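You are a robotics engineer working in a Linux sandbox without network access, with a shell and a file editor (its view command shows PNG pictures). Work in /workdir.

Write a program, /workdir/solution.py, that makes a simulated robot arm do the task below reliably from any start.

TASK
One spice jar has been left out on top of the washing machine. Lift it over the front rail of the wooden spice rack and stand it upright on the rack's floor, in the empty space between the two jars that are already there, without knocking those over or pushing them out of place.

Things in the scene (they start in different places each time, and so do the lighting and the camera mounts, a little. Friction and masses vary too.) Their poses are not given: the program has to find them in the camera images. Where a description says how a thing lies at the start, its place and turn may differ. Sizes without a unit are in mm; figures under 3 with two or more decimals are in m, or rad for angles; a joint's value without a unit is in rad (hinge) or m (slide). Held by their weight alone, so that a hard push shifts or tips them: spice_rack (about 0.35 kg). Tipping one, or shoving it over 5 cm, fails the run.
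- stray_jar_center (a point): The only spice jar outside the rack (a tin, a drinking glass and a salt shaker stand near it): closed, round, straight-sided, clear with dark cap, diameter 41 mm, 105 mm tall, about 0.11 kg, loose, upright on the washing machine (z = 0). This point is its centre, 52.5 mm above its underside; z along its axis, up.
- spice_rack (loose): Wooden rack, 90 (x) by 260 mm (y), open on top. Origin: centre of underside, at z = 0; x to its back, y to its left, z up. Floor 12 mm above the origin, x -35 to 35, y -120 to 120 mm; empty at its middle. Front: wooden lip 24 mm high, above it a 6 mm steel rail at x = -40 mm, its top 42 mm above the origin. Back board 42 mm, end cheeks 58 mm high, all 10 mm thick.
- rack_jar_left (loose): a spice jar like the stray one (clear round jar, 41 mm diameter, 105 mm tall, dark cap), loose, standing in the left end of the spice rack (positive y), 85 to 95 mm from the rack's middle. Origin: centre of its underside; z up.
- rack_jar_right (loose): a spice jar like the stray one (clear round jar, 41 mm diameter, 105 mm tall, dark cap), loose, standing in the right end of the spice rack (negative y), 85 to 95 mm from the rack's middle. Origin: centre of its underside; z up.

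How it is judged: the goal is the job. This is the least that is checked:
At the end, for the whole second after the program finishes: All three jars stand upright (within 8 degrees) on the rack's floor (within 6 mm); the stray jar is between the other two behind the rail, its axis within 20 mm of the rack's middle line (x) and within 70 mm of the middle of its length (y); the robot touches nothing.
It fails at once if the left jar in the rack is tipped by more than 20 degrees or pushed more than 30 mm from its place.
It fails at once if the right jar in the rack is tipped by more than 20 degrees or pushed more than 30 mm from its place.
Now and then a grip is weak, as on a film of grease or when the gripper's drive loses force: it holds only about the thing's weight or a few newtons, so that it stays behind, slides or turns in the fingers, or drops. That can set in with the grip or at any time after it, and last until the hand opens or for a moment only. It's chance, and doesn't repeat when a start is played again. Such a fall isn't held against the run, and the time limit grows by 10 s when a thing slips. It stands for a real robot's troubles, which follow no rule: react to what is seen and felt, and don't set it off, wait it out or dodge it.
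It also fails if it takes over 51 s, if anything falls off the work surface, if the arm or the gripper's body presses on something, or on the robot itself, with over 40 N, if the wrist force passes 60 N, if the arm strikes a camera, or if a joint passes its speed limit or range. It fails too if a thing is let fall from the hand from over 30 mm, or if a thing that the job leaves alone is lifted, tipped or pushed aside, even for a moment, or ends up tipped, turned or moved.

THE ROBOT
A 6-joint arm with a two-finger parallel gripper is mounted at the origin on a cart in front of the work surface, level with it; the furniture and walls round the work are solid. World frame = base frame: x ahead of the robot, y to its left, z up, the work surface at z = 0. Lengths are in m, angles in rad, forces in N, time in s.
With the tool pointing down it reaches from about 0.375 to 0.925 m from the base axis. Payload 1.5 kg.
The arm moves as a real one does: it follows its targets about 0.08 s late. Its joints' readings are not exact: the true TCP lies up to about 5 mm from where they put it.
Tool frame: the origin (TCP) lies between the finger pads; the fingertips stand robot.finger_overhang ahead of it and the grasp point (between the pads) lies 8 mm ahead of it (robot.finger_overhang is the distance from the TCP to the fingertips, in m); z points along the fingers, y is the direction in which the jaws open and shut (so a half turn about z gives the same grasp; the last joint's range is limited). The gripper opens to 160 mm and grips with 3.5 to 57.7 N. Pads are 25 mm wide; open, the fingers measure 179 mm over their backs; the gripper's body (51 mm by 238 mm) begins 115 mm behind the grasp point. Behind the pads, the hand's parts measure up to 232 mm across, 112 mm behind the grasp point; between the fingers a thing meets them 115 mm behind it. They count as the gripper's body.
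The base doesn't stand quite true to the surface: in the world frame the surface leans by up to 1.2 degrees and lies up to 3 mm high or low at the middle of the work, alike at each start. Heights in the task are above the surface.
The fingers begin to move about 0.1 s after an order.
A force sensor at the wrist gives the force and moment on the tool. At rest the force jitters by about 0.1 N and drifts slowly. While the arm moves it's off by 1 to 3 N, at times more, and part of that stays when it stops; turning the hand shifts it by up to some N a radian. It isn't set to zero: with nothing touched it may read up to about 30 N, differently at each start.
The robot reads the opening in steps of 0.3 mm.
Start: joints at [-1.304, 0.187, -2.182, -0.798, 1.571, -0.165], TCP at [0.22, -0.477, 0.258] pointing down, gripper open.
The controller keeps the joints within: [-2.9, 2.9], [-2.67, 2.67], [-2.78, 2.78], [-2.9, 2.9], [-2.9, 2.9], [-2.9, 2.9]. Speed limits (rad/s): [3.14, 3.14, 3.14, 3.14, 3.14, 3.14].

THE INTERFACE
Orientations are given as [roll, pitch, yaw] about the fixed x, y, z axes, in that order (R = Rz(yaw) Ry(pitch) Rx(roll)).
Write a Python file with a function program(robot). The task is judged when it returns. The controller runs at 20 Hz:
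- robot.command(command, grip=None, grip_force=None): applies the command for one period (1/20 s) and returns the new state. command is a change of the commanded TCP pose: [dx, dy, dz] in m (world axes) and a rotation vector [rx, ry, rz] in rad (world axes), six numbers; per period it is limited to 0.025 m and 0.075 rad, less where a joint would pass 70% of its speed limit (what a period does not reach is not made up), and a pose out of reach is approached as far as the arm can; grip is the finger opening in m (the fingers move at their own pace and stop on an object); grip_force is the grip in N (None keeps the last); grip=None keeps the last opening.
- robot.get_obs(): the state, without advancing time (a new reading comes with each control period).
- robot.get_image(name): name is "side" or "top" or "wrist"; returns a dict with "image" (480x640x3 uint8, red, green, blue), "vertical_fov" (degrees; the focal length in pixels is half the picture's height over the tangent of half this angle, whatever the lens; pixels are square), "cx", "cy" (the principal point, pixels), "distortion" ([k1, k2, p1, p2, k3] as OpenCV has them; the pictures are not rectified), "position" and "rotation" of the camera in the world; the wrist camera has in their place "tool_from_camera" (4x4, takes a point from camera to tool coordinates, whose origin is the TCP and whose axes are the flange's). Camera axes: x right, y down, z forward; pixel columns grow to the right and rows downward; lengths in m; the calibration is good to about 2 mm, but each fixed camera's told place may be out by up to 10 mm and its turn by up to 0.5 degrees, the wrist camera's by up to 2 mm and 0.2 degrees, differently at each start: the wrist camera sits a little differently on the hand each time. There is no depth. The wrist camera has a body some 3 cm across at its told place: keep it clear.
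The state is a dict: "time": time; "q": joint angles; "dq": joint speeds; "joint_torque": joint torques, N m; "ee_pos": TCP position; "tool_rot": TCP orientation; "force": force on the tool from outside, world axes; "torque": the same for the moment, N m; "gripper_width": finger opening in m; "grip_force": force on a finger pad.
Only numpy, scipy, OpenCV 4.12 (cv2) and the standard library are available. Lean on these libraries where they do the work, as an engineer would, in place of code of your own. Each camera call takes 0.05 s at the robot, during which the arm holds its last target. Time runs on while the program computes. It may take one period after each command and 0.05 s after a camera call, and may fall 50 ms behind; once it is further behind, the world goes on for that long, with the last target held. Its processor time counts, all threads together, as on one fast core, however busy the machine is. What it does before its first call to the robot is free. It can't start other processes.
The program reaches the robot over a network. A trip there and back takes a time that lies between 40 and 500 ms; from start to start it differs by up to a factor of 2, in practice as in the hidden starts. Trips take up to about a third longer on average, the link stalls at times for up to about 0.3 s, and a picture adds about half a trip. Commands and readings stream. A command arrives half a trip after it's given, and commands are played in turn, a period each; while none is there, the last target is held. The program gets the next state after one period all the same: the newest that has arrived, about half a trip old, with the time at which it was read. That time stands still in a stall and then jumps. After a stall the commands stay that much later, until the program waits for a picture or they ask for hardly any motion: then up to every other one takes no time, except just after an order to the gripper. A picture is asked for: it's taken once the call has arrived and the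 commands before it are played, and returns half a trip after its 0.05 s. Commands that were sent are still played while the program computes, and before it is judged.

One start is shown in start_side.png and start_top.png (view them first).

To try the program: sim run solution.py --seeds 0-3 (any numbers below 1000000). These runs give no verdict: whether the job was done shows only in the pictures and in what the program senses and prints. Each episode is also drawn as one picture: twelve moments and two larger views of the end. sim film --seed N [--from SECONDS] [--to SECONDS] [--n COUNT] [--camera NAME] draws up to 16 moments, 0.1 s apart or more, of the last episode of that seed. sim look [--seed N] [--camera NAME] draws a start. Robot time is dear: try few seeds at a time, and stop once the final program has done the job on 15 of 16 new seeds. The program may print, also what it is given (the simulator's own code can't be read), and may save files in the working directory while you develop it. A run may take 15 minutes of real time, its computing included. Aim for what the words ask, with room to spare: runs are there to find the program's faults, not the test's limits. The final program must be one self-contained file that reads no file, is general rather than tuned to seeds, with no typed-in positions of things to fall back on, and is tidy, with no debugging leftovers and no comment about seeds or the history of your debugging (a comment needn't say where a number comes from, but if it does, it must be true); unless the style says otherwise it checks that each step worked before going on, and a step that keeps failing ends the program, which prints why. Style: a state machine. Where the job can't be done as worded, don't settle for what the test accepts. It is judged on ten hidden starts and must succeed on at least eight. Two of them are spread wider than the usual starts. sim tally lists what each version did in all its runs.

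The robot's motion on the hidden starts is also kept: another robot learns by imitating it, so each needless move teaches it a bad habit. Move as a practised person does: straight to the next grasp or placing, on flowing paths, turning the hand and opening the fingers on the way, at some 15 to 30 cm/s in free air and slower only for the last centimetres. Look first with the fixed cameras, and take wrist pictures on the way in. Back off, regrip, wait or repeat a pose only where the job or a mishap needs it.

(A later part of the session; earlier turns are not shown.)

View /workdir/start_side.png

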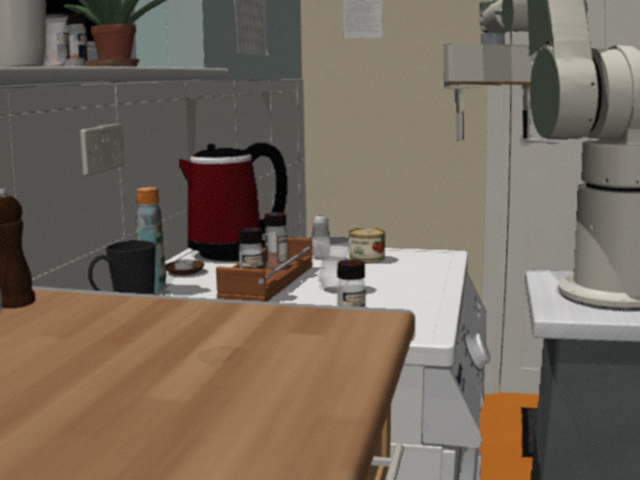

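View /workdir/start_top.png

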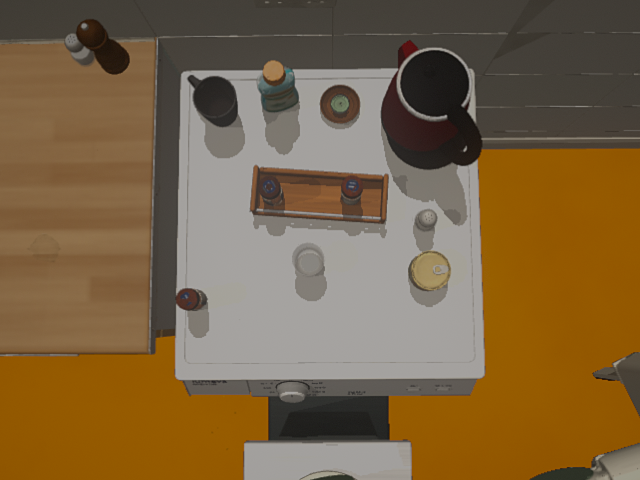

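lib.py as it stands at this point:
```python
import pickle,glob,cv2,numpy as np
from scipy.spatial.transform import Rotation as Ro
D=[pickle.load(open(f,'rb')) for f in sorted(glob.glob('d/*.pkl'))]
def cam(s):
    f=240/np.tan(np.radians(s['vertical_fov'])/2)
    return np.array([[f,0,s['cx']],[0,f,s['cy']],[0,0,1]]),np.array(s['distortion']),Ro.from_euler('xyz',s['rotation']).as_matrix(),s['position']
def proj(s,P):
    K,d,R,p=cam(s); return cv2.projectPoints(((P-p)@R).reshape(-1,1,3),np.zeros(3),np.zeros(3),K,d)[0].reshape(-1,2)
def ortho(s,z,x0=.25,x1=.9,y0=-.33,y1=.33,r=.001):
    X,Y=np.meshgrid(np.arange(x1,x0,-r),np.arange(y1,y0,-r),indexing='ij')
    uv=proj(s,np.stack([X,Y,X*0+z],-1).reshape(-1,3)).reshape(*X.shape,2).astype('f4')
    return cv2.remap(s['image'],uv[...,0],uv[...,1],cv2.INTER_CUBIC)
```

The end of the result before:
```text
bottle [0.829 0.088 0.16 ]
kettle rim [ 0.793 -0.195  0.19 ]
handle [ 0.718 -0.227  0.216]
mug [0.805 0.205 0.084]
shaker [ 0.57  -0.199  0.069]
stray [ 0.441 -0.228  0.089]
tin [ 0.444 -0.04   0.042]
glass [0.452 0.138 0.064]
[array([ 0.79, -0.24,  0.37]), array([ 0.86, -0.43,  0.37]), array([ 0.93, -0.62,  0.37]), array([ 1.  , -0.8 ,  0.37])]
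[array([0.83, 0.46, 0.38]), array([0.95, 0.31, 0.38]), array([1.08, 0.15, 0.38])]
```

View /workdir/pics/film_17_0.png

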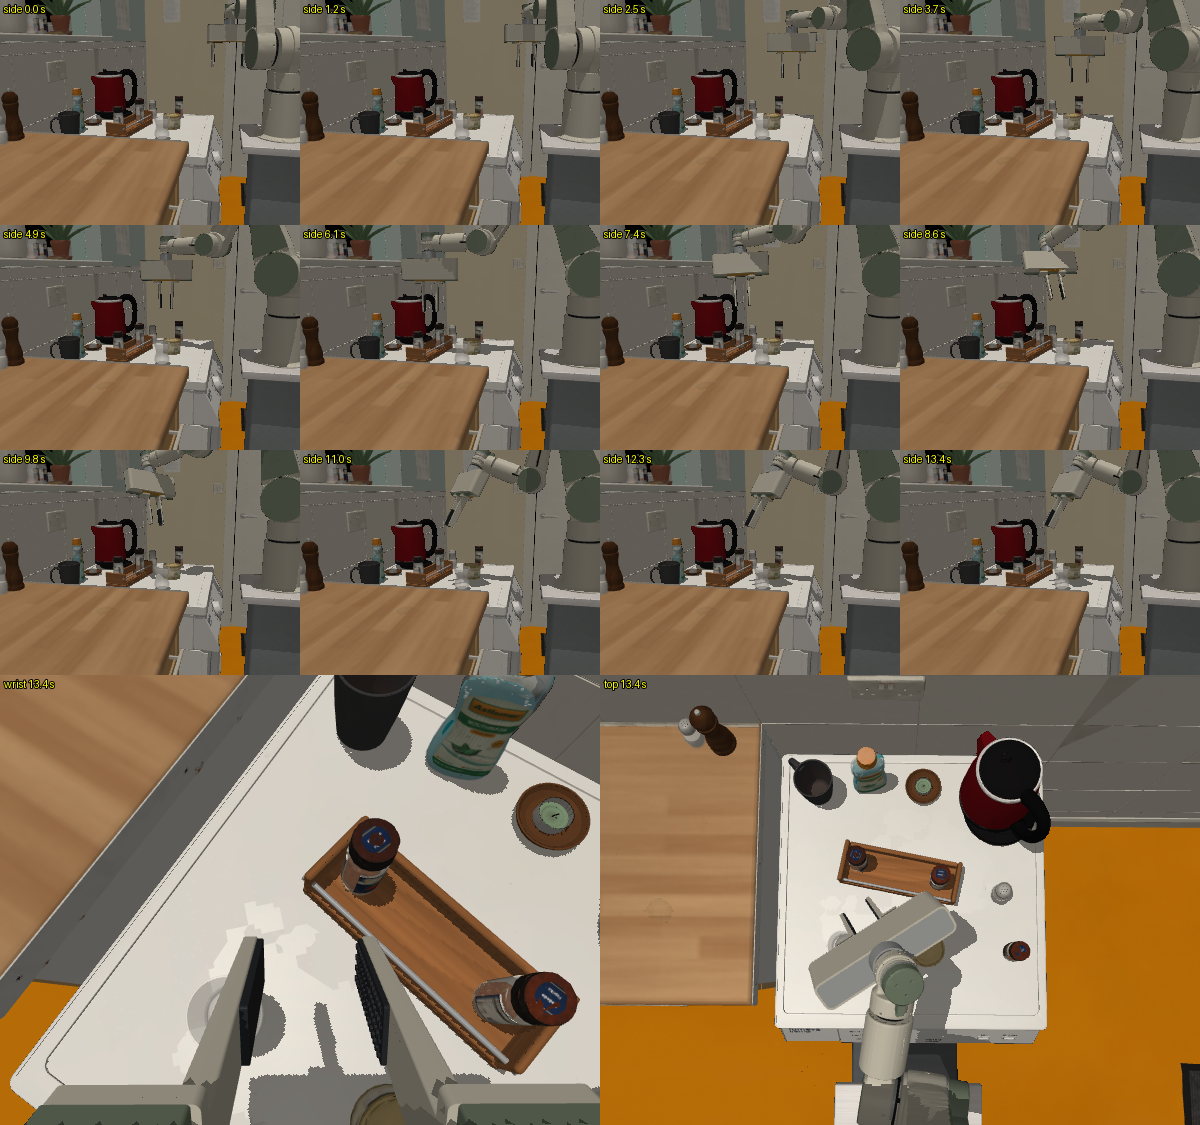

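```bash
cd /workdir; cat > solution.py <<'E'
"""Stand the stray spice jar in the gap of the spice rack.

The top camera maps the scene, the wrist camera corrects that map above the jar and above the
gap, and the wrist force tells when the jar is down. Lengths are in m, angles in rad.
"""
from dataclasses import dataclass

import cv2
import numpy as np
from scipy import ndimage, optimize
from scipy.spatial.transform import Rotation, Slerp

cv2.setNumThreads(1)

# Things
JAR_RADIUS, JAR_HEIGHT = 0.0205, 0.105
CAP_RADIUS, CAP_HEIGHT = 0.0187, 0.020
RACK_DEPTH, RACK_LENGTH, RACK_HEIGHT, RACK_FLOOR = 0.090, 0.260, 0.058, 0.012
RACK_CAP_Z = RACK_FLOOR + JAR_HEIGHT
LOW_HEIGHT, TALL_HEIGHT = 0.10, 0.24   # bounds for the small things, and for the kettle

# Robot
PERIOD = 0.05
HOME = np.array([0.22, -0.477, 0.258])
HOME_YAW = -1.304 + 0.165
GRASP_AHEAD = 0.008
OPENING, GRIP_FORCE = 0.064, 14.0
SPEED, ACCELERATION = 0.28, 0.7
TURN_LEVER = 0.25                      # path length that a radian of turning counts for

# Heights of the TCP
GRASP_Z = 0.066 + GRASP_AHEAD
HOVER_Z = 0.175
CARRY_Z = GRASP_Z + 0.13

UP = np.array([0.0, 0.0, 1.0])


class Failure(Exception):
    """The job cannot go on; the message says why."""


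def at(xy, z):
    return np.array([xy[0], xy[1], z])


def heading(angle):
    return np.array([np.cos(angle), np.sin(angle)])


def pointing_down(yaw):
    return Rotation.from_euler("xyz", [np.pi, 0.0, yaw])


def disc(radius):
    return cv2.getStructuringElement(cv2.MORPH_ELLIPSE, (2 * radius + 1,) * 2)


# ------------------------------------------------------------------------------ pictures

@dataclass
class Grid:
    """Square raster on a level plane: rows run along x, columns along y."""
    centre: np.ndarray
    half: float
    step: float

    @property
    def size(self):
        return 2 * round(self.half / self.step) + 1

    def point(self, cell):
        return self.centre[:2] + (np.asarray(cell, float) - self.size // 2) * self.step

    def cell(self, xy):
        return (np.asarray(xy)[..., :2] - self.centre[:2]) / self.step + self.size // 2

    def points(self):
        return self.point(np.moveaxis(np.indices((self.size, self.size)), 0, -1))


WORKSPACE = Grid(np.array([0.6, 0.0]), 0.36, 0.0015)


class View:
    """A white-balanced picture and the pose of the camera that took it."""

    def __init__(self, shot, state=None):
        image = shot["image"].astype(np.float32)
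        focal = image.shape[0] / 2 / np.tan(np.radians(shot["vertical_fov"]) / 2)
        self.matrix = np.array([[focal, 0, shot["cx"]], [0, focal, shot["cy"]], [0, 0, 1]])
        self.distortion = np.asarray(shot["distortion"], float)
        if "tool_from_camera" in shot:
            mount = np.asarray(shot["tool_from_camera"])
            self.tcp = np.asarray(state["ee_pos"])
            self.tool = Rotation.from_euler("xyz", state["tool_rot"])
            self.axes = self.tool.as_matrix() @ mount[:3, :3]
            self.origin = self.tcp + self.tool.apply(mount[:3, 3])
        else:
            self.axes = Rotation.from_euler("xyz", shot["rotation"]).as_matrix()
            self.origin = np.asarray(shot["position"])
        sample = image[::6, ::6].reshape(-1, 3)
        grey = sample[sample.min(1) >= 0.7 * sample.max(1)]
        white = np.median(grey[grey.sum(1) >= np.percentile(grey.sum(1), 70)], axis=0)
        self.image = cv2.GaussianBlur(image / np.maximum(white, 1), (0, 0), 0.7)

    def flatten(self, grid, z):
        """The picture as it falls on a raster at height z."""
        corner = at(grid.point((0, 0)), z) - self.origin
        rays = self.axes.T @ np.column_stack([[0, grid.step, 0], [grid.step, 0, 0], corner])
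        maps = cv2.initUndistortRectifyMap(self.matrix, self.distortion, np.linalg.inv(rays),
                                           np.eye(3), (grid.size, grid.size), cv2.CV_32FC1)
        return cv2.remap(self.image, *maps, cv2.INTER_LINEAR)

    def slide(self, points, z):
        """Move points along their lines of sight to height z."""
        rays = np.asarray(points) - self.origin
        return self.origin + rays * (z - self.origin[2]) / rays[..., 2:]


def cap_colour(image):
    """High on a cap's red top and its blue label; near zero on grey and on wood."""
    r, g, b = cv2.split(image)
    return np.clip((r + b - 2 * g) / (r + g + b + 0.1), 0, 0.3)


def disc_match(colour, radius):
    """Correlation of every cell's surroundings with a disc of that radius in cells."""
    reach = round(1.35 * radius)
    template = np.clip(radius + 0.5 - np.hypot(*np.mgrid[-reach:reach + 1, -reach:reach + 1]), 0, 1)
    padded = cv2.copyMakeBorder(colour, *[reach] * 4, cv2.BORDER_REPLICATE)
    score = cv2.matchTemplate(padded, template.astype(np.float32), cv2.TM_CCOEFF_NORMED)
    contrast = cv2.matchTemplate(padded, (template - template.mean()).astype(np.float32), cv2.TM_CCORR)
    return score * (contrast > 0.03 * template.sum() * (1 - template.mean()))


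def find_caps(view, z):
    """Centres of all upright jars' caps in the top view, taken to be at height z."""
    image = view.flatten(WORKSPACE, z)
    radius = CAP_RADIUS / WORKSPACE.step
    score = disc_match(cap_colour(image), radius)
    r, g, b = cv2.split(image)
    blue = ((b - np.maximum(r, g)) / (r + g + b + 0.1) > 0.03).astype(np.float32)
    label = cv2.blur(blue, (round(1.3 * radius),) * 2)
    peaks = np.argwhere((score == cv2.dilate(score, np.ones((21, 21)))) & (score > 0.55) & (label > 0.04))
    peaks = sorted(peaks, key=lambda cell: -score[tuple(cell)])
    return [at(WORKSPACE.point(cell), z) for cell in peaks]


def measure_cap(view, guess, reach, sizes=(1.0,)):
    """Centre of the cap's top near a guessed point, its distance taken from its apparent size."""
    grid = Grid(guess, reach + 1.5 * CAP_RADIUS * max(sizes), 0.0005)
    colour = cv2.GaussianBlur(cap_colour(view.flatten(grid, guess[2])), (0, 0), 1.2)
    near = np.linalg.norm(grid.points() - guess[:2], axis=-1) < reach
    radii = CAP_RADIUS / grid.step * np.array(sizes)
    scores = np.array([disc_match(colour, radius) * near for radius in radii])
    size, *centre = np.unravel_index(scores.argmax(), scores.shape)
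    if scores.max() < 0.55:
        return None
    spokes = heading(np.linspace(0, 2 * np.pi, 90, endpoint=False)).T
    lengths = radii[size] * np.linspace(0.8, 1.2, 61)
    samples = np.array(centre) + spokes[:, None] * lengths[:, None]
    profiles = ndimage.map_coordinates(colour, np.moveaxis(samples, -1, 0), order=1)
    slopes = ndimage.gaussian_filter(profiles, (0.7, 3), order=(0, 1), mode=("wrap", "nearest"))
    rim = samples[np.arange(len(spokes)), slopes.argmin(1)]
    fit = optimize.least_squares(lambda c: np.linalg.norm(rim - c[:2], axis=1) - c[2],
                                 [*centre, radii[size]], loss="cauchy", f_scale=0.8)
    if np.mean(np.abs(fit.fun) < 2) < 0.5:
        return None
    ray = at(grid.point(fit.x[:2]), guess[2]) - view.origin
    return view.origin + ray * CAP_RADIUS / (fit.x[2] * grid.step)


# ------------------------------------------------------------------------------ the scene

@dataclass
class Rack:
    centre: np.ndarray
    yaw: float

    def local(self, xy):
        return (np.asarray(xy)[..., :2] - self.centre) @ self._axes()

    def world(self, xy):
        return self.centre + self._axes() @ xy

    def covers(self, xy):
        return np.all(np.abs(self.local(xy)) < [RACK_DEPTH / 2, RACK_LENGTH / 2], axis=-1)

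    def _axes(self):
        return np.column_stack([heading(self.yaw), heading(self.yaw + np.pi / 2)])


def find_rack(view):
    """The wooden patch of the rack's size; it is flattened at half the height of its long sides."""
    r, g, b = cv2.split(view.flatten(WORKSPACE, 0.021))
    wood = ((r - b) / (r + g + b + 0.1) > 0.14) & (r > 1.2 * g) & (g > 1.1 * b) & (b > 0.08 * r)
    wood = cv2.morphologyEx(wood.astype(np.uint8), cv2.MORPH_CLOSE, disc(4))
    best, least = None, 0.04
    for outline in cv2.findContours(wood, cv2.RETR_EXTERNAL, cv2.CHAIN_APPROX_SIMPLE)[0]:
        corners = WORKSPACE.point(cv2.boxPoints(cv2.minAreaRect(outline))[:, ::-1])
        short, long = sorted(np.diff(corners[:3], axis=0), key=np.linalg.norm)
        misfit = np.hypot(np.linalg.norm(short) - RACK_DEPTH, np.linalg.norm(long) - RACK_LENGTH)
        if misfit < least:
            best, least = Rack(corners.mean(0), float(np.arctan(-long[0] / long[1]))), misfit
    return best


def find_surface(view):
    """Mask of the washing machine's top: the hull of the largest white patch."""
    image = view.flatten(WORKSPACE, 0.0)
    white = ((image.min(2) > 0.7) & (image.min(2) > 0.8 * image.max(2))).astype(np.uint8)
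    white = cv2.morphologyEx(white, cv2.MORPH_CLOSE, disc(2))
    white = cv2.morphologyEx(white, cv2.MORPH_OPEN, disc(3))
    outline = max(cv2.findContours(white, cv2.RETR_EXTERNAL, cv2.CHAIN_APPROX_SIMPLE)[0], key=cv2.contourArea)
    return cv2.fillConvexPoly(np.zeros_like(white), cv2.convexHull(outline), 1)


def find_things(view, z):
    """Mask of whatever shows colour or fine detail, which shadows do not."""
    image = view.flatten(WORKSPACE, z)
    light = np.log(image.sum(2) + 0.05)
    relief = cv2.morphologyEx(light, cv2.MORPH_CLOSE, disc(4)) - cv2.morphologyEx(light, cv2.MORPH_OPEN, disc(4))
    mask = (relief > 0.06) | (image.min(2) < 0.7 * image.max(2))
    return cv2.morphologyEx(mask.astype(np.uint8), cv2.MORPH_OPEN, disc(1))


def find_tall(view):
    """Mask of the kettle: the large dark bulk, where it shows both high up and low down."""
    masks = []
    for z in (0.07, 0.2):
        dark = (view.flatten(WORKSPACE, z)[..., 1] < 0.2).astype(np.uint8)
        dark = cv2.morphologyEx(dark, cv2.MORPH_OPEN, disc(3))
        labels, _ = ndimage.label(cv2.morphologyEx(dark, cv2.MORPH_CLOSE, disc(5)))
        large = np.bincount(labels.ravel()) * WORKSPACE.step ** 2 > 0.015
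        masks.append(large[labels] & (labels > 0))
    return masks[0] & masks[1]


def outline_of(view, ends, z, margin):
    """Mask that a jar between two end points covers in the picture flattened at height z."""
    first, last = (tuple(np.rint(cell[::-1]).astype(int)) for cell in WORKSPACE.cell(view.slide(ends, z)))
    mask = np.zeros((WORKSPACE.size,) * 2, np.uint8)
    return cv2.line(mask, first, last, 1, round(2 * (JAR_RADIUS + margin) / WORKSPACE.step)) > 0


class Obstacles:
    """Everything but the stray jar, as footprints of a few heights."""

    def __init__(self, view, surface, rack, neighbours, stray_ends):
        points = WORKSPACE.points()
        inside = cv2.distanceTransform(surface, cv2.DIST_L2, 5) * WORKSPACE.step
        low = (find_things(view, 0.05) > 0) & (inside > 0.03) & ~outline_of(view, stray_ends, 0.05, 0.008)
        low &= np.any(np.abs(rack.local(points)) > [RACK_DEPTH / 2 + 0.012, RACK_LENGTH / 2 + 0.012], axis=-1)
        jars = np.any([np.linalg.norm(points - xy, axis=-1) < JAR_RADIUS for xy in neighbours], axis=0)
        self.layers = [(height, cv2.distanceTransform((~mask).astype(np.uint8), cv2.DIST_L2, 5) * WORKSPACE.step)
                       for height, mask in ((RACK_HEIGHT, rack.covers(points)), (LOW_HEIGHT, low),
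                                            (RACK_CAP_Z, jars), (TALL_HEIGHT, find_tall(view)))]
        self.inside = inside

    def clearance(self, points):
        """Least distance of the points from any obstacle."""
        cells = tuple(np.clip(np.rint(WORKSPACE.cell(points)).astype(int), 0, WORKSPACE.size - 1).T)
        return min(np.hypot(distance[cells], np.maximum(points[:, 2] - height, 0)).min()
                   for height, distance in self.layers)


def box_points(x, y, z):
    return np.stack(np.meshgrid(*(np.linspace(*span) for span in (x, y, z))), -1).reshape(-1, 3)


FINGERS = box_points((-0.0125, 0.0125, 3), (-OPENING / 2 - 0.01, OPENING / 2 + 0.01, 2), (-0.1, 0.019, 9))
BODY = np.vstack([box_points((-0.026, 0.026, 3), (-0.119, 0.119, 17), (-0.18, -0.104, 3)),
                  box_points((0.065, 0.1, 2), (-0.02, 0.02, 2), (-0.2, -0.165, 2))])


def hand_room(obstacles, tcp, tool):
    """Room round the open hand, as a share of what is wanted."""
    return min(obstacles.clearance(tcp + tool.apply(FINGERS)) / 0.014,
               obstacles.clearance(tcp + tool.apply(BODY)) / 0.03, 1.0)


def roomy_yaw(obstacles, tcp, wanted, leeway):
    """The yaw nearest the wanted one that leaves the hand room."""
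    turns = np.linspace(-leeway, leeway, 19)
    return wanted + max(turns, key=lambda turn: hand_room(obstacles, tcp, pointing_down(wanted + turn))
                        - 0.15 * abs(turn))


# ------------------------------------------------------------------------------ motion

def rounded(corners, blend):
    """Closely spaced points along a polyline whose corners are rounded off."""
    pieces, start = [], corners[0]
    t = np.linspace(0, 1, 40, endpoint=False)[:, None]
    for corner, after in zip(corners[1:-1], corners[2:]):
        share = 1.0 if after is corners[-1] else 0.5
        enter = corner + (start - corner) * min(1.0, blend / (np.linalg.norm(start - corner) + 1e-9))
        leave = corner + (after - corner) * min(share, blend / (np.linalg.norm(after - corner) + 1e-9))
        pieces += [start + (enter - start) * t, (1 - t) ** 2 * enter + 2 * t * (1 - t) * corner + t ** 2 * leave]
        start = leave
    dense = np.vstack(pieces + [start + (corners[-1] - start) * t, corners[-1]])
    length = np.r_[0, np.cumsum(np.linalg.norm(np.diff(dense, axis=0), axis=1) + 1e-9)]
    even = np.linspace(0, length[-1], 200)
    return np.column_stack([np.interp(even, length, column) for column in dense.T])


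def timing(points, angles, landing, end_speed):
    """Fractional index into the path for each period, within the speed and acceleration limits."""
    moves = np.column_stack([np.diff(points, axis=0), np.diff(angles) * TURN_LEVER])
    steps = np.linalg.norm(moves, axis=1) + 1e-9
    left = np.r_[np.cumsum(steps[::-1])[::-1], 0]
    bend = np.linalg.norm(np.diff(moves / steps[:, None], axis=0), axis=1) / steps[1:]
    speed = np.minimum(SPEED, np.sqrt(ACCELERATION / (np.r_[0, bend, 0] + 1e-9)))
    speed = np.minimum(speed, landing + 3.5 * left)
    speed[0], speed[-1] = 0.0, end_speed
    for i in range(len(steps)):
        speed[i + 1] = min(speed[i + 1], np.sqrt(speed[i] ** 2 + 2 * ACCELERATION * steps[i]))
    for i in reversed(range(len(steps))):
        speed[i] = min(speed[i], np.sqrt(speed[i + 1] ** 2 + 2 * ACCELERATION * steps[i]))
    times = np.r_[0, np.cumsum(2 * steps / (speed[1:] + speed[:-1]))]
    ticks = np.linspace(0, times[-1], int(np.ceil(times[-1] / PERIOD)) + 1)
    return np.interp(ticks[1:], times, np.arange(len(points)))


class Arm:
    """Streams poses to the robot and keeps track of the commanded one."""

    def __init__(self, robot):
        self.robot = robot
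        self.tcp, self.tool = HOME.copy(), pointing_down(HOME_YAW)
        self.state = robot.get_obs()

    def step(self, tcp=None, tool=None, grip=None):
        tcp = self.tcp if tcp is None else tcp
        tool = self.tool if tool is None else tool
        change = np.r_[tcp - self.tcp, (tool * self.tool.inv()).as_rotvec()]
        self.state = self.robot.command(change, grip=grip, grip_force=GRIP_FORCE)
        self.tcp, self.tool = tcp, tool

    def move(self, corners, tool=None, turn=(0.0, 1.0), blend=0.07, grip=None,
             landing=SPEED, end_speed=0.0, alarm=None):
        """Flow through the corners, turning over a part of the way. An alarm brakes it: False."""
        points = rounded([self.tcp, *corners], blend)
        tool = self.tool if tool is None else tool
        share = np.clip((np.linspace(0, 1, len(points)) - turn[0]) / (turn[1] - turn[0]), 0, 1)
        share = share ** 2 * (3 - 2 * share)
        slerp = Slerp([0, 1], Rotation.concatenate([self.tool, tool]))
        indices = np.arange(len(points))

        def go(index):
            self.step(np.array([np.interp(index, indices, column) for column in points.T]),
                      slerp(np.interp(index, indices, share)), grip)

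        last = 0.0
        for index in timing(points, share * (tool * self.tool.inv()).magnitude(), landing, end_speed):
            go(index)
            if alarm and alarm():
                for braked in index + (index - last) * np.cumsum([0.6, 0.3, 0.1]):
                    go(braked)
                return False
            last = index
        return True

    def wait(self, done, seconds, grip=None):
        for _ in range(round(seconds / PERIOD)):
            self.step(grip=grip)
            if done():
                return True
        return False

    def look(self, camera):
        shot = self.robot.get_image(camera)
        self.state = self.robot.get_obs()
        if np.linalg.norm(self.state["ee_pos"] - self.tcp) > 0.01 and np.abs(self.state["dq"]).max() < 0.02:
            self.tcp = np.array(self.state["ee_pos"])
            self.tool = Rotation.from_euler("xyz", self.state["tool_rot"])
        return View(shot, self.state)

    @property
    def width(self):
        return self.state["gripper_width"]


# ------------------------------------------------------------------------------ the job

class Job:
    """State machine: each state is a method that does one step and returns the next state."""

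    def __init__(self, robot):
        self.arm = Arm(robot)
        self.tries = {}
        self.shift = np.zeros(2)    # from the top camera's map to where the hand finds things

    def run(self):
        state = self.survey
        while state is not None:
            print(f"{self.arm.state['time']:5.1f} s  {state.__name__}")
            state = state()

    def retry(self, state, why):
        print(f"         {why}")
        self.tries[why] = self.tries.get(why, 0) + 1
        if self.tries[why] > 3:
            raise Failure(why)
        return state

    def lost_jar(self):
        return self.arm.width < 0.028

    def survey(self):
        view = self.arm.look("top")
        rack = find_rack(view)
        if rack is None:
            return self.retry(self.survey, "the rack is not to be seen")
        caps = find_caps(view, RACK_CAP_Z)
        inside = [cap for cap in caps if rack.covers(cap)]
        outside = [cap for cap in caps if not rack.covers(cap)]
        if len(inside) < 2 or not outside:
            return self.retry(self.survey, "the three jars are not all to be seen")
        self.rack = rack
        self.neighbours = sorted((cap[:2] for cap in inside[:2]), key=lambda xy: rack.local(xy)[1])
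        self.gap = rack.world([0.0, np.clip(rack.local(self.neighbours)[:, 1].mean(), -0.05, 0.05)])
        self.stray = view.slide(outside[0], JAR_HEIGHT)[:2]
        self.obstacles = Obstacles(view, find_surface(view), rack, self.neighbours,
                                   [at(self.stray, 0), at(self.stray, JAR_HEIGHT)])
        self.place_yaw = roomy_yaw(self.obstacles, at(self.gap, GRASP_Z + RACK_FLOOR), rack.yaw - np.pi / 2, 0.45)
        return self.approach

    def approach(self):
        yaw = roomy_yaw(self.obstacles, at(self.stray, GRASP_Z), self.place_yaw, np.pi / 2)
        above = at(self.stray + self.shift, HOVER_Z)
        self.arm.move([above + 0.045 * UP, above], pointing_down(yaw), blend=0.12, grip=OPENING)
        view = self.arm.look("wrist")
        cap = measure_cap(view, at(above, JAR_HEIGHT), 0.035)
        print("DBG cap", cap, self.stray, yaw, self.place_yaw, self.rack.local(self.neighbours))
        if cap is None:
            raise Failure("no jar")
        self.cap = cap
        self.shift = view.slide(cap, JAR_HEIGHT)[:2] - self.stray
        return self.grasp

    def grasp(self):
        arm, xy = self.arm, self.stray + self.shift
        arm.move([at(xy, HOVER_Z - 0.025), at(xy, GRASP_Z)], blend=0.025, landing=0.04)
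        arm.wait(lambda: arm.state["grip_force"] > 0.6 * GRIP_FORCE or self.lost_jar(), 1.2, grip=0.0)
        print("DBG grip", arm.width, arm.state["grip_force"])
        return self.carry

    def carry(self):
        arm, goal = self.arm, self.gap + self.shift
        away = self.rack.local(self.stray) - self.rack.local(self.gap)
        bearing = np.arctan2(-away[1], -away[0])
        corners = [at(arm.tcp, CARRY_Z), at(goal, CARRY_Z)]
        if abs(bearing) > 0.7:
            corners.insert(1, at(goal - 0.07 * heading(self.rack.yaw + np.sign(bearing) * 0.5), CARRY_Z))
        if not arm.move(corners, pointing_down(self.place_yaw), turn=(0.25, 1.0), alarm=self.lost_jar):
            raise Failure("lost")
        return self.aim

    def aim(self):
        view = self.arm.look("wrist")
        held = measure_cap(view, view.tcp + (JAR_HEIGHT - GRASP_Z) * UP, 0.02, (0.7, 0.8, 0.9, 1.0))
        cap = measure_cap(view, at(self.neighbours[0] + self.shift, RACK_CAP_Z), 0.02)
        print("DBG held", None if held is None else view.tool.inv().apply(held - view.tcp), "nb", cap, self.neighbours[0] + self.shift)
        if held is None or cap is None:
            raise Failure("aim")
        self.shift = view.slide(cap, RACK_CAP_Z)[:2] - self.neighbours[0]
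        self.spot = at(self.gap + self.shift, GRASP_Z + RACK_FLOOR)
        return self.set_down

    def set_down(self):
        arm = self.arm
        arm.move([at(self.spot, arm.tcp[2] - 0.02), self.spot + 0.008 * UP], blend=0.02, landing=0.015, end_speed=0.012)
        free = arm.state["force"][2]
        while arm.tcp[2] > self.spot[2] - 0.012 and arm.state["force"][2] - free < 3:
            arm.step(arm.tcp - 0.012 * PERIOD * UP)
        print("DBG down", arm.tcp, arm.state["ee_pos"])
        return self.release

    def release(self):
        arm = self.arm
        arm.wait(lambda: arm.width > 0.05, 1.5, grip=OPENING)
        arm.move([at(arm.tcp, HOVER_Z + RACK_FLOOR)])
        view = self.arm.look("wrist")
        print("DBG end", measure_cap(view, at(self.spot, RACK_CAP_Z), 0.03), self.spot)


def program(robot):
    try:
        Job(robot).run()
    except Failure as failure:
        print(f"Stopped: {failure}")
E
cat > t2.py <<'E'
from lib import *
import solution as S,time
out=[]
for d in D:
    t=time.process_time()
    v=S.View(d['top']); r=S.find_rack(v); caps=S.find_caps(v,.117)
    ins=[c[:2] for c in caps if r.covers(c)]; o=[c for c in caps if not r.covers(c)]
    st=v.slide(o[0],.105)[:2]; su=S.find_surface(v)
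    ob=S.Obstacles(v,su,r,ins,[S.at(st,0),S.at(st,.105)])
    gap=r.world([0,r.local(ins)[:,1].mean()])
    py=S.roomy_yaw(ob,S.at(gap,.086),r.yaw-np.pi/2,.45); gy=S.roomy_yaw(ob,S.at(st,.074),py,np.pi/2)
    print(len(caps),r.centre.round(3),round(r.yaw,2),(r.local(ins)*1000).round(0).tolist(),st.round(3),round(py-r.yaw+np.pi/2,2),round(gy-py,2),round(S.hand_room(ob,S.at(st,.074),S.pointing_down(gy)),2),round(time.process_time()-t,2))
    im=np.clip(v.flatten(S.WORKSPACE,.05)*200,0,255).astype('u1')
    for (h,dist),c in zip(ob.layers,[(0,255,0),(255,0,0),(0,0,255),(255,0,255)]):
        cv2.drawContours(im,cv2.findContours((dist==0).astype('u1'),cv2.RETR_LIST,1)[0],-1,c,1)
    cv2.drawContours(im,cv2.findContours(su,cv2.RETR_LIST,1)[0],-1,(0,255,255),1)
    out.append(im[::-1,::-1,::-1])
cv2.imwrite('a.png',np.vstack([np.hstack(out[i*4:i*4+4]) for i in range(4)]))
E
OMP_NUM_THREADS=1 python3 t2.py
```

View /workdir/a.png

```text
3 [0.617 0.021] -0.2 [[4.0, 94.0], [-1.0, -86.0]] [ 0.443 -0.224] 0.0 0.0 1.0 0.15
3 [0.637 0.132] 0.18 [[-4.0, 86.0], [-0.0, -97.0]] [0.496 0.165] 0.0 0.0 1.0 0.13
3 [0.677 0.098] 0.04 [[-7.0, 88.0], [8.0, -79.0]] [0.508 0.027] 0.0 0.0 1.0 0.13
3 [0.665 0.055] -0.16 [[-0.0, 90.0], [0.0, -54.0]] [0.565 0.171] 0.0 0.0 1.0 0.12
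3 [0.659 0.035] -0.17 [[-2.0, 86.0], [2.0, -64.0]] [0.568 0.142] 0.0 0.0 1.0 0.12
3 [0.614 0.017] -0.09 [[-9.0, 88.0], [-5.0, -88.0]] [ 0.384 -0.215] 0.0 0.0 1.0 0.13
3 [0.654 0.143] -0.05 [[3.0, 68.0], [1.0, -97.0]] [0.519 0.07 ] 0.0 0.0 1.0 0.14
3 [0.553 0.122] -0.11 [[-5.0, 89.0], [5.0, -57.0]] [ 0.491 -0.093] 0.0 0.0 1.0 0.12
3 [0.569 0.149] 0.11 [[5.0, 85.0], [6.0, -75.0]] [0.429 0.02 ] 0.0 0.0 1.0 0.12
3 [ 0.568 -0.048] -0.19 [[5.0, 62.0], [6.0, -86.0]] [0.432 0.044] 0.0 0.0 1.0 0.12
2 [0.608 0.017] -0.15 [[-2.0, -86.0]] [ 0.384 -0.238] 0.15 0.0 1.0 0.12
3 [0.636 0.026] 0.11 [[2.0, 94.0], [-4.0, -61.0]] [0.525 0.067] 0.0 0.0 1.0 0.12
3 [0.54  0.149] -0.14 [[1.0, 48.0], [4.0, -85.0]] [ 0.497 -0.133] 0.0 0.0 1.0 0.13
3 [0.675 0.056] 0.15 [[2.0, 79.0], [-3.0, -88.0]] [ 0.56  -0.039] 0.0 -0.35 1.0 0.13
3 [0.63  0.009] -0.09 [[2.0, 42.0], [5.0, -67.0]] [0.474 0.017] 0.0 0.0 1.0 0.12
3 [0.596 0.037] -0.18 [[0.0, 31.0], [-2.0, -86.0]] [ 0.385 -0.186] 0.0 0.0 1.0 0.12
```

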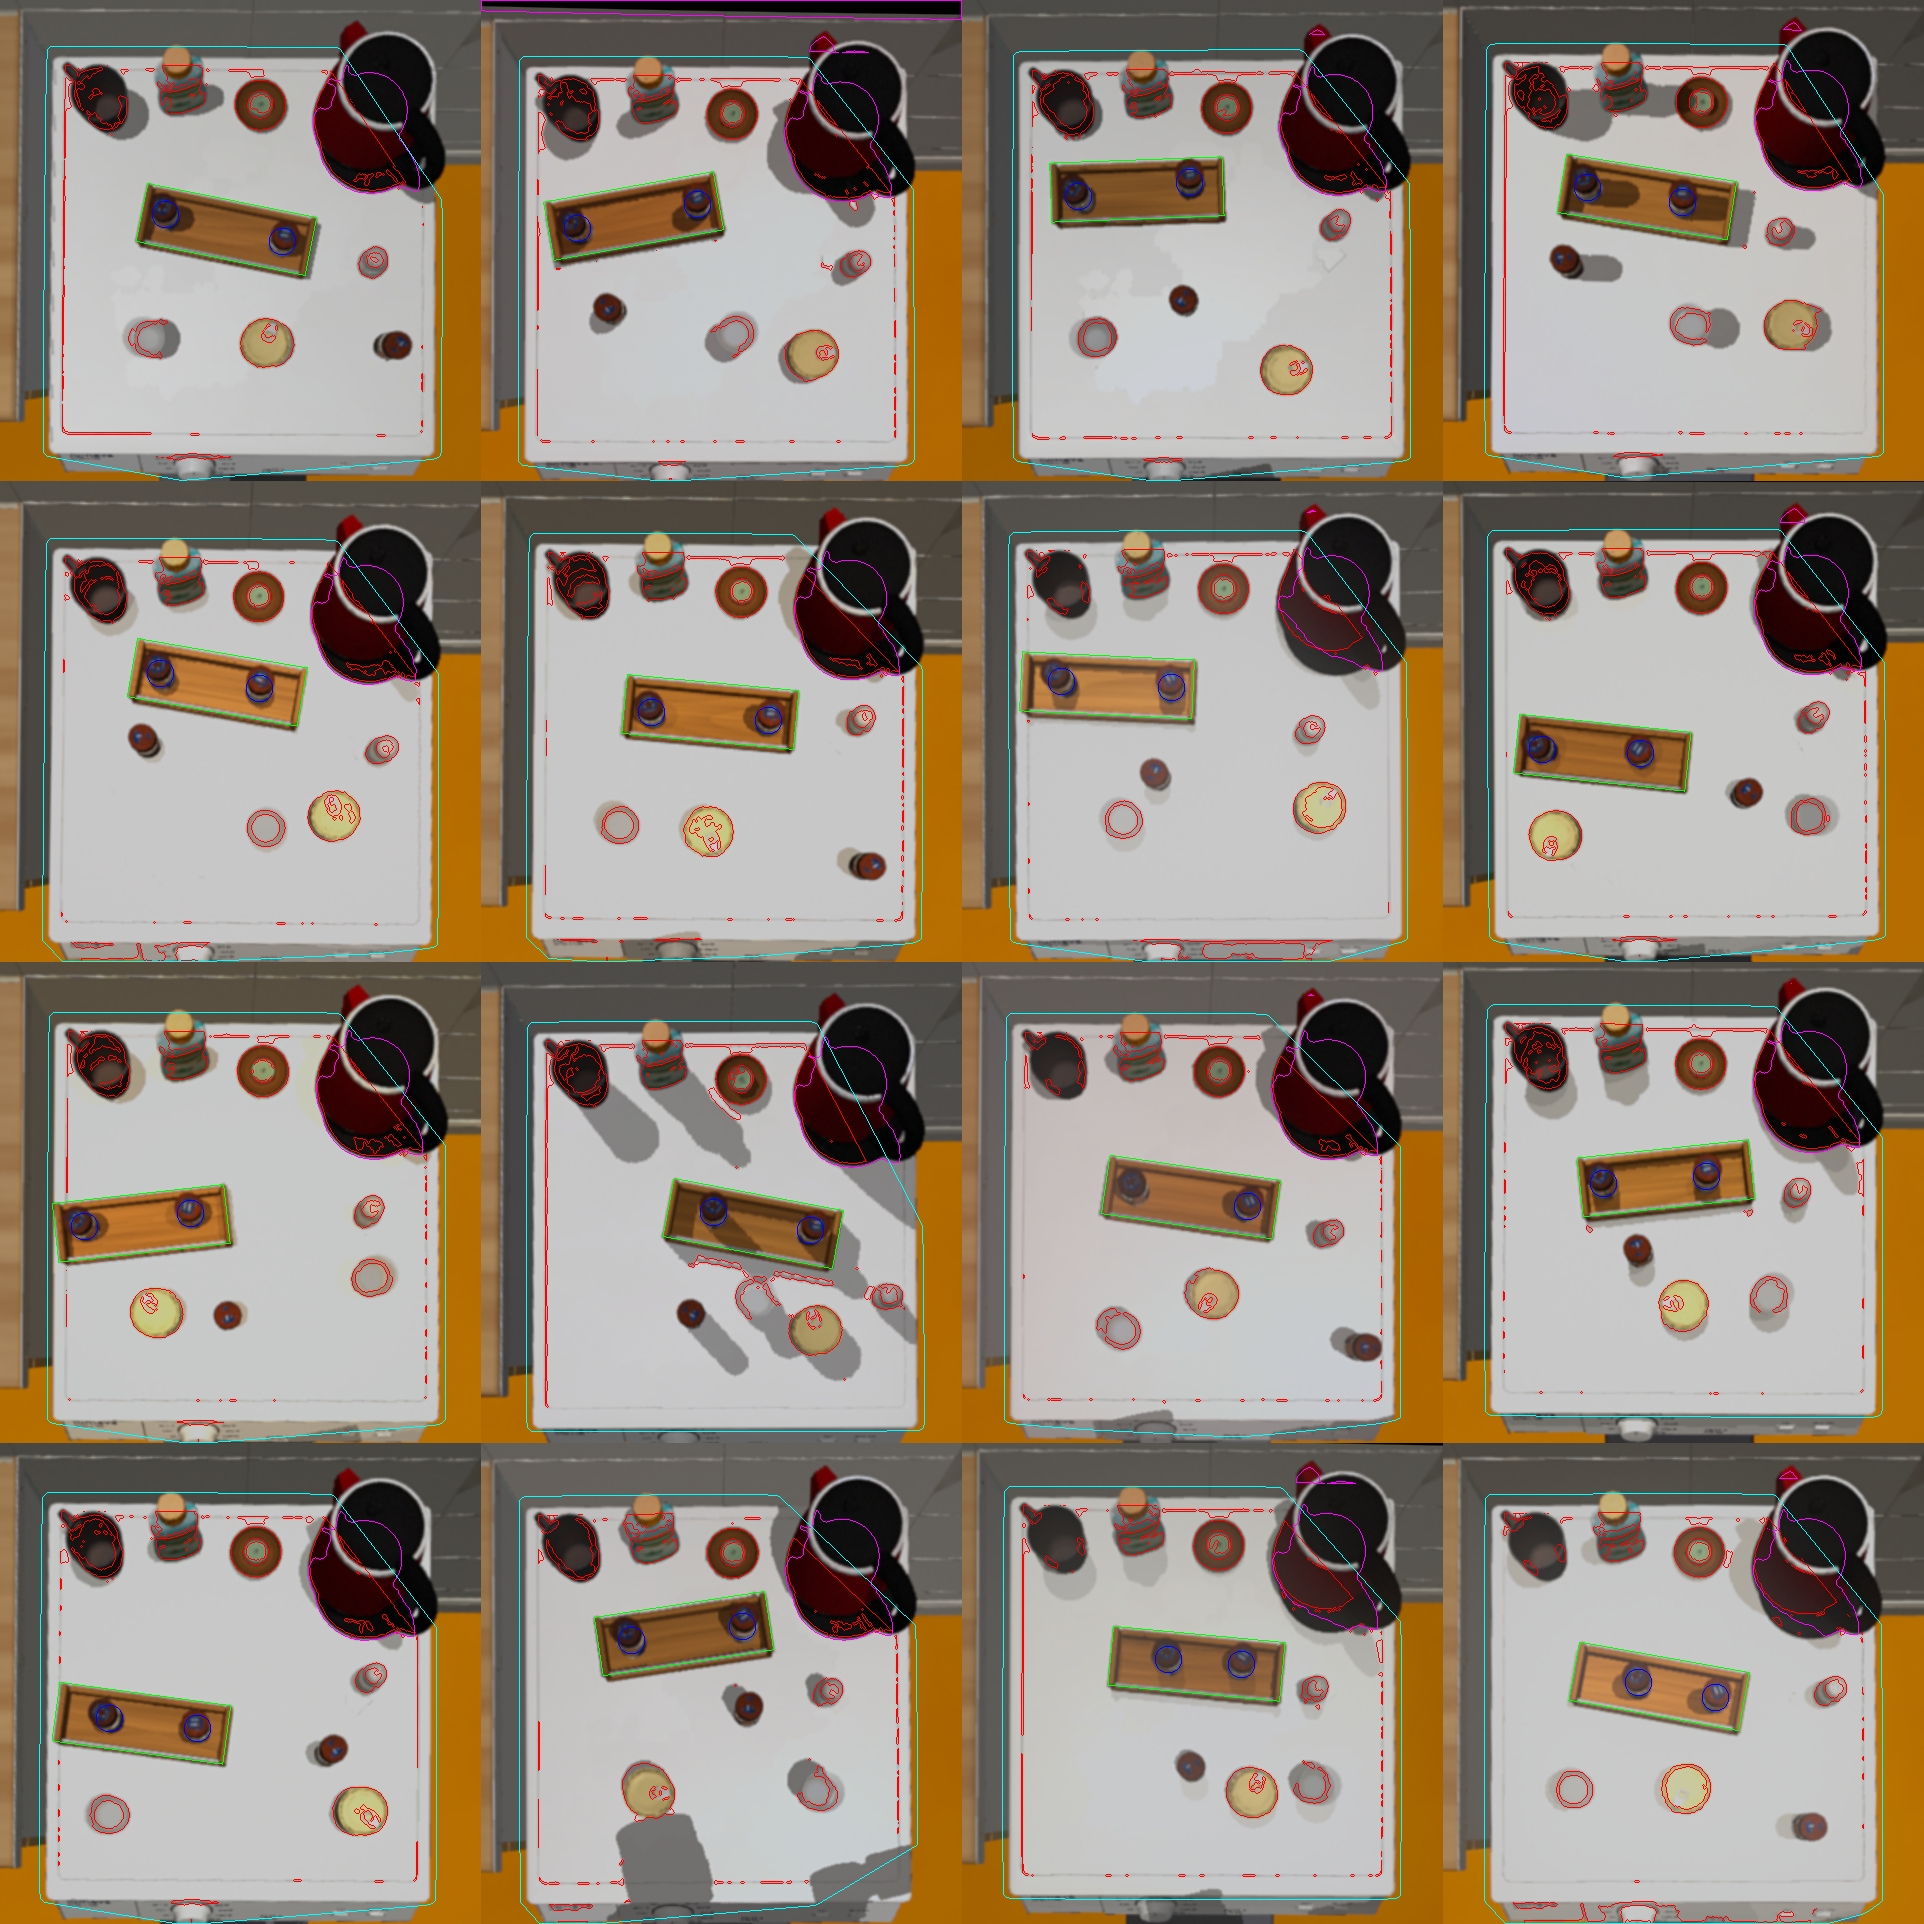

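```bash
cd /workdir; time (for s in $(seq 100 179); do echo $s; done | xargs -P4 -I{} sim look --seed {} --camera top >/dev/null); ls pics | wc -l; python3 -c "
import cv2; print(cv2.imread('pics/look_100.png').shape)"
cat > t3.py <<'E'
from lib import *
import solution as S
shots=[d['top'] for d in D]
for s in range(100,180):
    t=dict(D[0]['top']); t['image']=cv2.imread(f'pics/look_{s}.png')[:,:,::-1]; t['position']=np.array([.415,.01,1.38]); t['rotation']=np.array([-3.05,0,-1.571]); shots.append(t)
if __name__=='__main__':
  V=[S.View(s) for s in shots]; R=[S.find_rack(v) for v in V]; print([i for i,r in enumerate(R) if r is None])
  for k,lo,hi in [(1,0,.3),(1.5,0,.3),(1.5,-.03,.2),(1.5,0,.15),(2,0,.2),(2,-.05,.2),(2,0,.12)]:
    res=[]
    for v in V:
        im=v.flatten(S.WORKSPACE,.117); r,g,b=cv2.split(im)
        sc=S.disc_match(np.clip((r+k*b-(1+k)*g)/(r+g+b+.1),lo,hi),S.CAP_RADIUS/.0015)
        blue=cv2.blur(((b-np.maximum(r,g))/(r+g+b+.1)>.03).astype('f4'),(16,16))
        pk=np.argwhere((sc==cv2.dilate(sc,np.ones((21,21))))&(sc>.2)); pk=sorted(pk,key=lambda c:-sc[tuple(c)])[:4]
        res.append([sc[tuple(c)] for c in pk]+[0]*(4-len(pk))+[min(blue[tuple(c)] for c in pk[:3])])
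    res=np.array(res); print(k,lo,hi,np.sort(res[:,2])[:5].round(2),np.sort(res[:,3])[-3:].round(2),np.sort(res[:,4])[:5].round(2))
E
python3 t3.py
```

```text
83

real	0m49.999s
user	0m2.314s
sys	0m0.529s
[ WARN:0@0.009] global loadsave.cpp:275 findDecoder imread_('pics/look_100.png'): can't open/read file: check file path/integrity
Traceback (most recent call last):
  File "<string>", line 2, in <module>
    import cv2; print(cv2.imread('pics/look_100.png').shape)
                      ^^^^^^^^^^^^^^^^^^^^^^^^^^^^^^^^^^^^^
AttributeError: 'NoneType' object has no attribute 'shape'
[ WARN:0@0.247] global loadsave.cpp:275 findDecoder imread_('pics/look_100.png'): can't open/read file: check file path/integrity
Traceback (most recent call last):
  File "/workdir/t3.py", line 5, in <module>
    t=dict(D[0]['top']); t['image']=cv2.imread(f'pics/look_{s}.png')[:,:,::-1]; t['position']=np.array([.415,.01,1.38]); t['rotation']=np.array([-3.05,0,-1.571]); shots.append(t)
                                    ~~~~~~~~~~~~~~~~~~~~~~~~~~~~~~~~^^^^^^^^^^
TypeError: 'NoneType' object is not subscriptable
```

```bash
cd /workdir; ls pics | head -5; mkdir -p looks; mv pics/look_* looks/; sed -i "s/for s in range(100,180):/for s in sorted(glob.glob('looks\/*.png')):/; s/f'pics\/look_{s}.png'/s/" t3.py; python3 -c "
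import cv2,glob,numpy as np
F=sorted(glob.glob('looks/*.png'));print(cv2.imread(F[0]).shape)
cv2.imwrite('a.png',np.vstack([np.hstack([cv2.resize(cv2.imread(f)[30:400,140:520],(200,195),interpolation=cv2.INTER_AREA) for f in F[i*10:i*10+10]]) for i in range(8)]))"; python3 t3.py
```

View /workdir/a.png

```text
film_17_0.png
film_18_14.png
look_1.png
look_10.png
look_11.png
(480, 640, 3)
[]
1 0 0.3 [0.68 0.69 0.72 0.72 0.73] [0.75 0.75 0.77] [0. 0. 0. 0. 0.]
1.5 0 0.3 [0.84 0.86 0.86 0.87 0.87] [0.75 0.76 0.76] [0.16 0.16 0.17 0.17 0.18]
1.5 -0.03 0.2 [0.85 0.86 0.86 0.87 0.87] [0.76 0.76 0.77] [0.16 0.16 0.17 0.17 0.18]
1.5 0 0.15 [0.84 0.86 0.86 0.87 0.87] [0.74 0.74 0.74] [0.16 0.16 0.17 0.17 0.18]
2 0 0.2 [0.73 0.74 0.74 0.74 0.75] [0.75 0.75 0.75] [0.   0.   0.16 0.17 0.17]
2 -0.05 0.2 [0.82 0.82 0.83 0.83 0.84] [0.76 0.77 0.78] [0.16 0.16 0.17 0.17 0.18]
2 0 0.12 [0.72 0.73 0.74 0.75 0.76] [0.74 0.74 0.75] [0.   0.   0.16 0.17 0.17]
```

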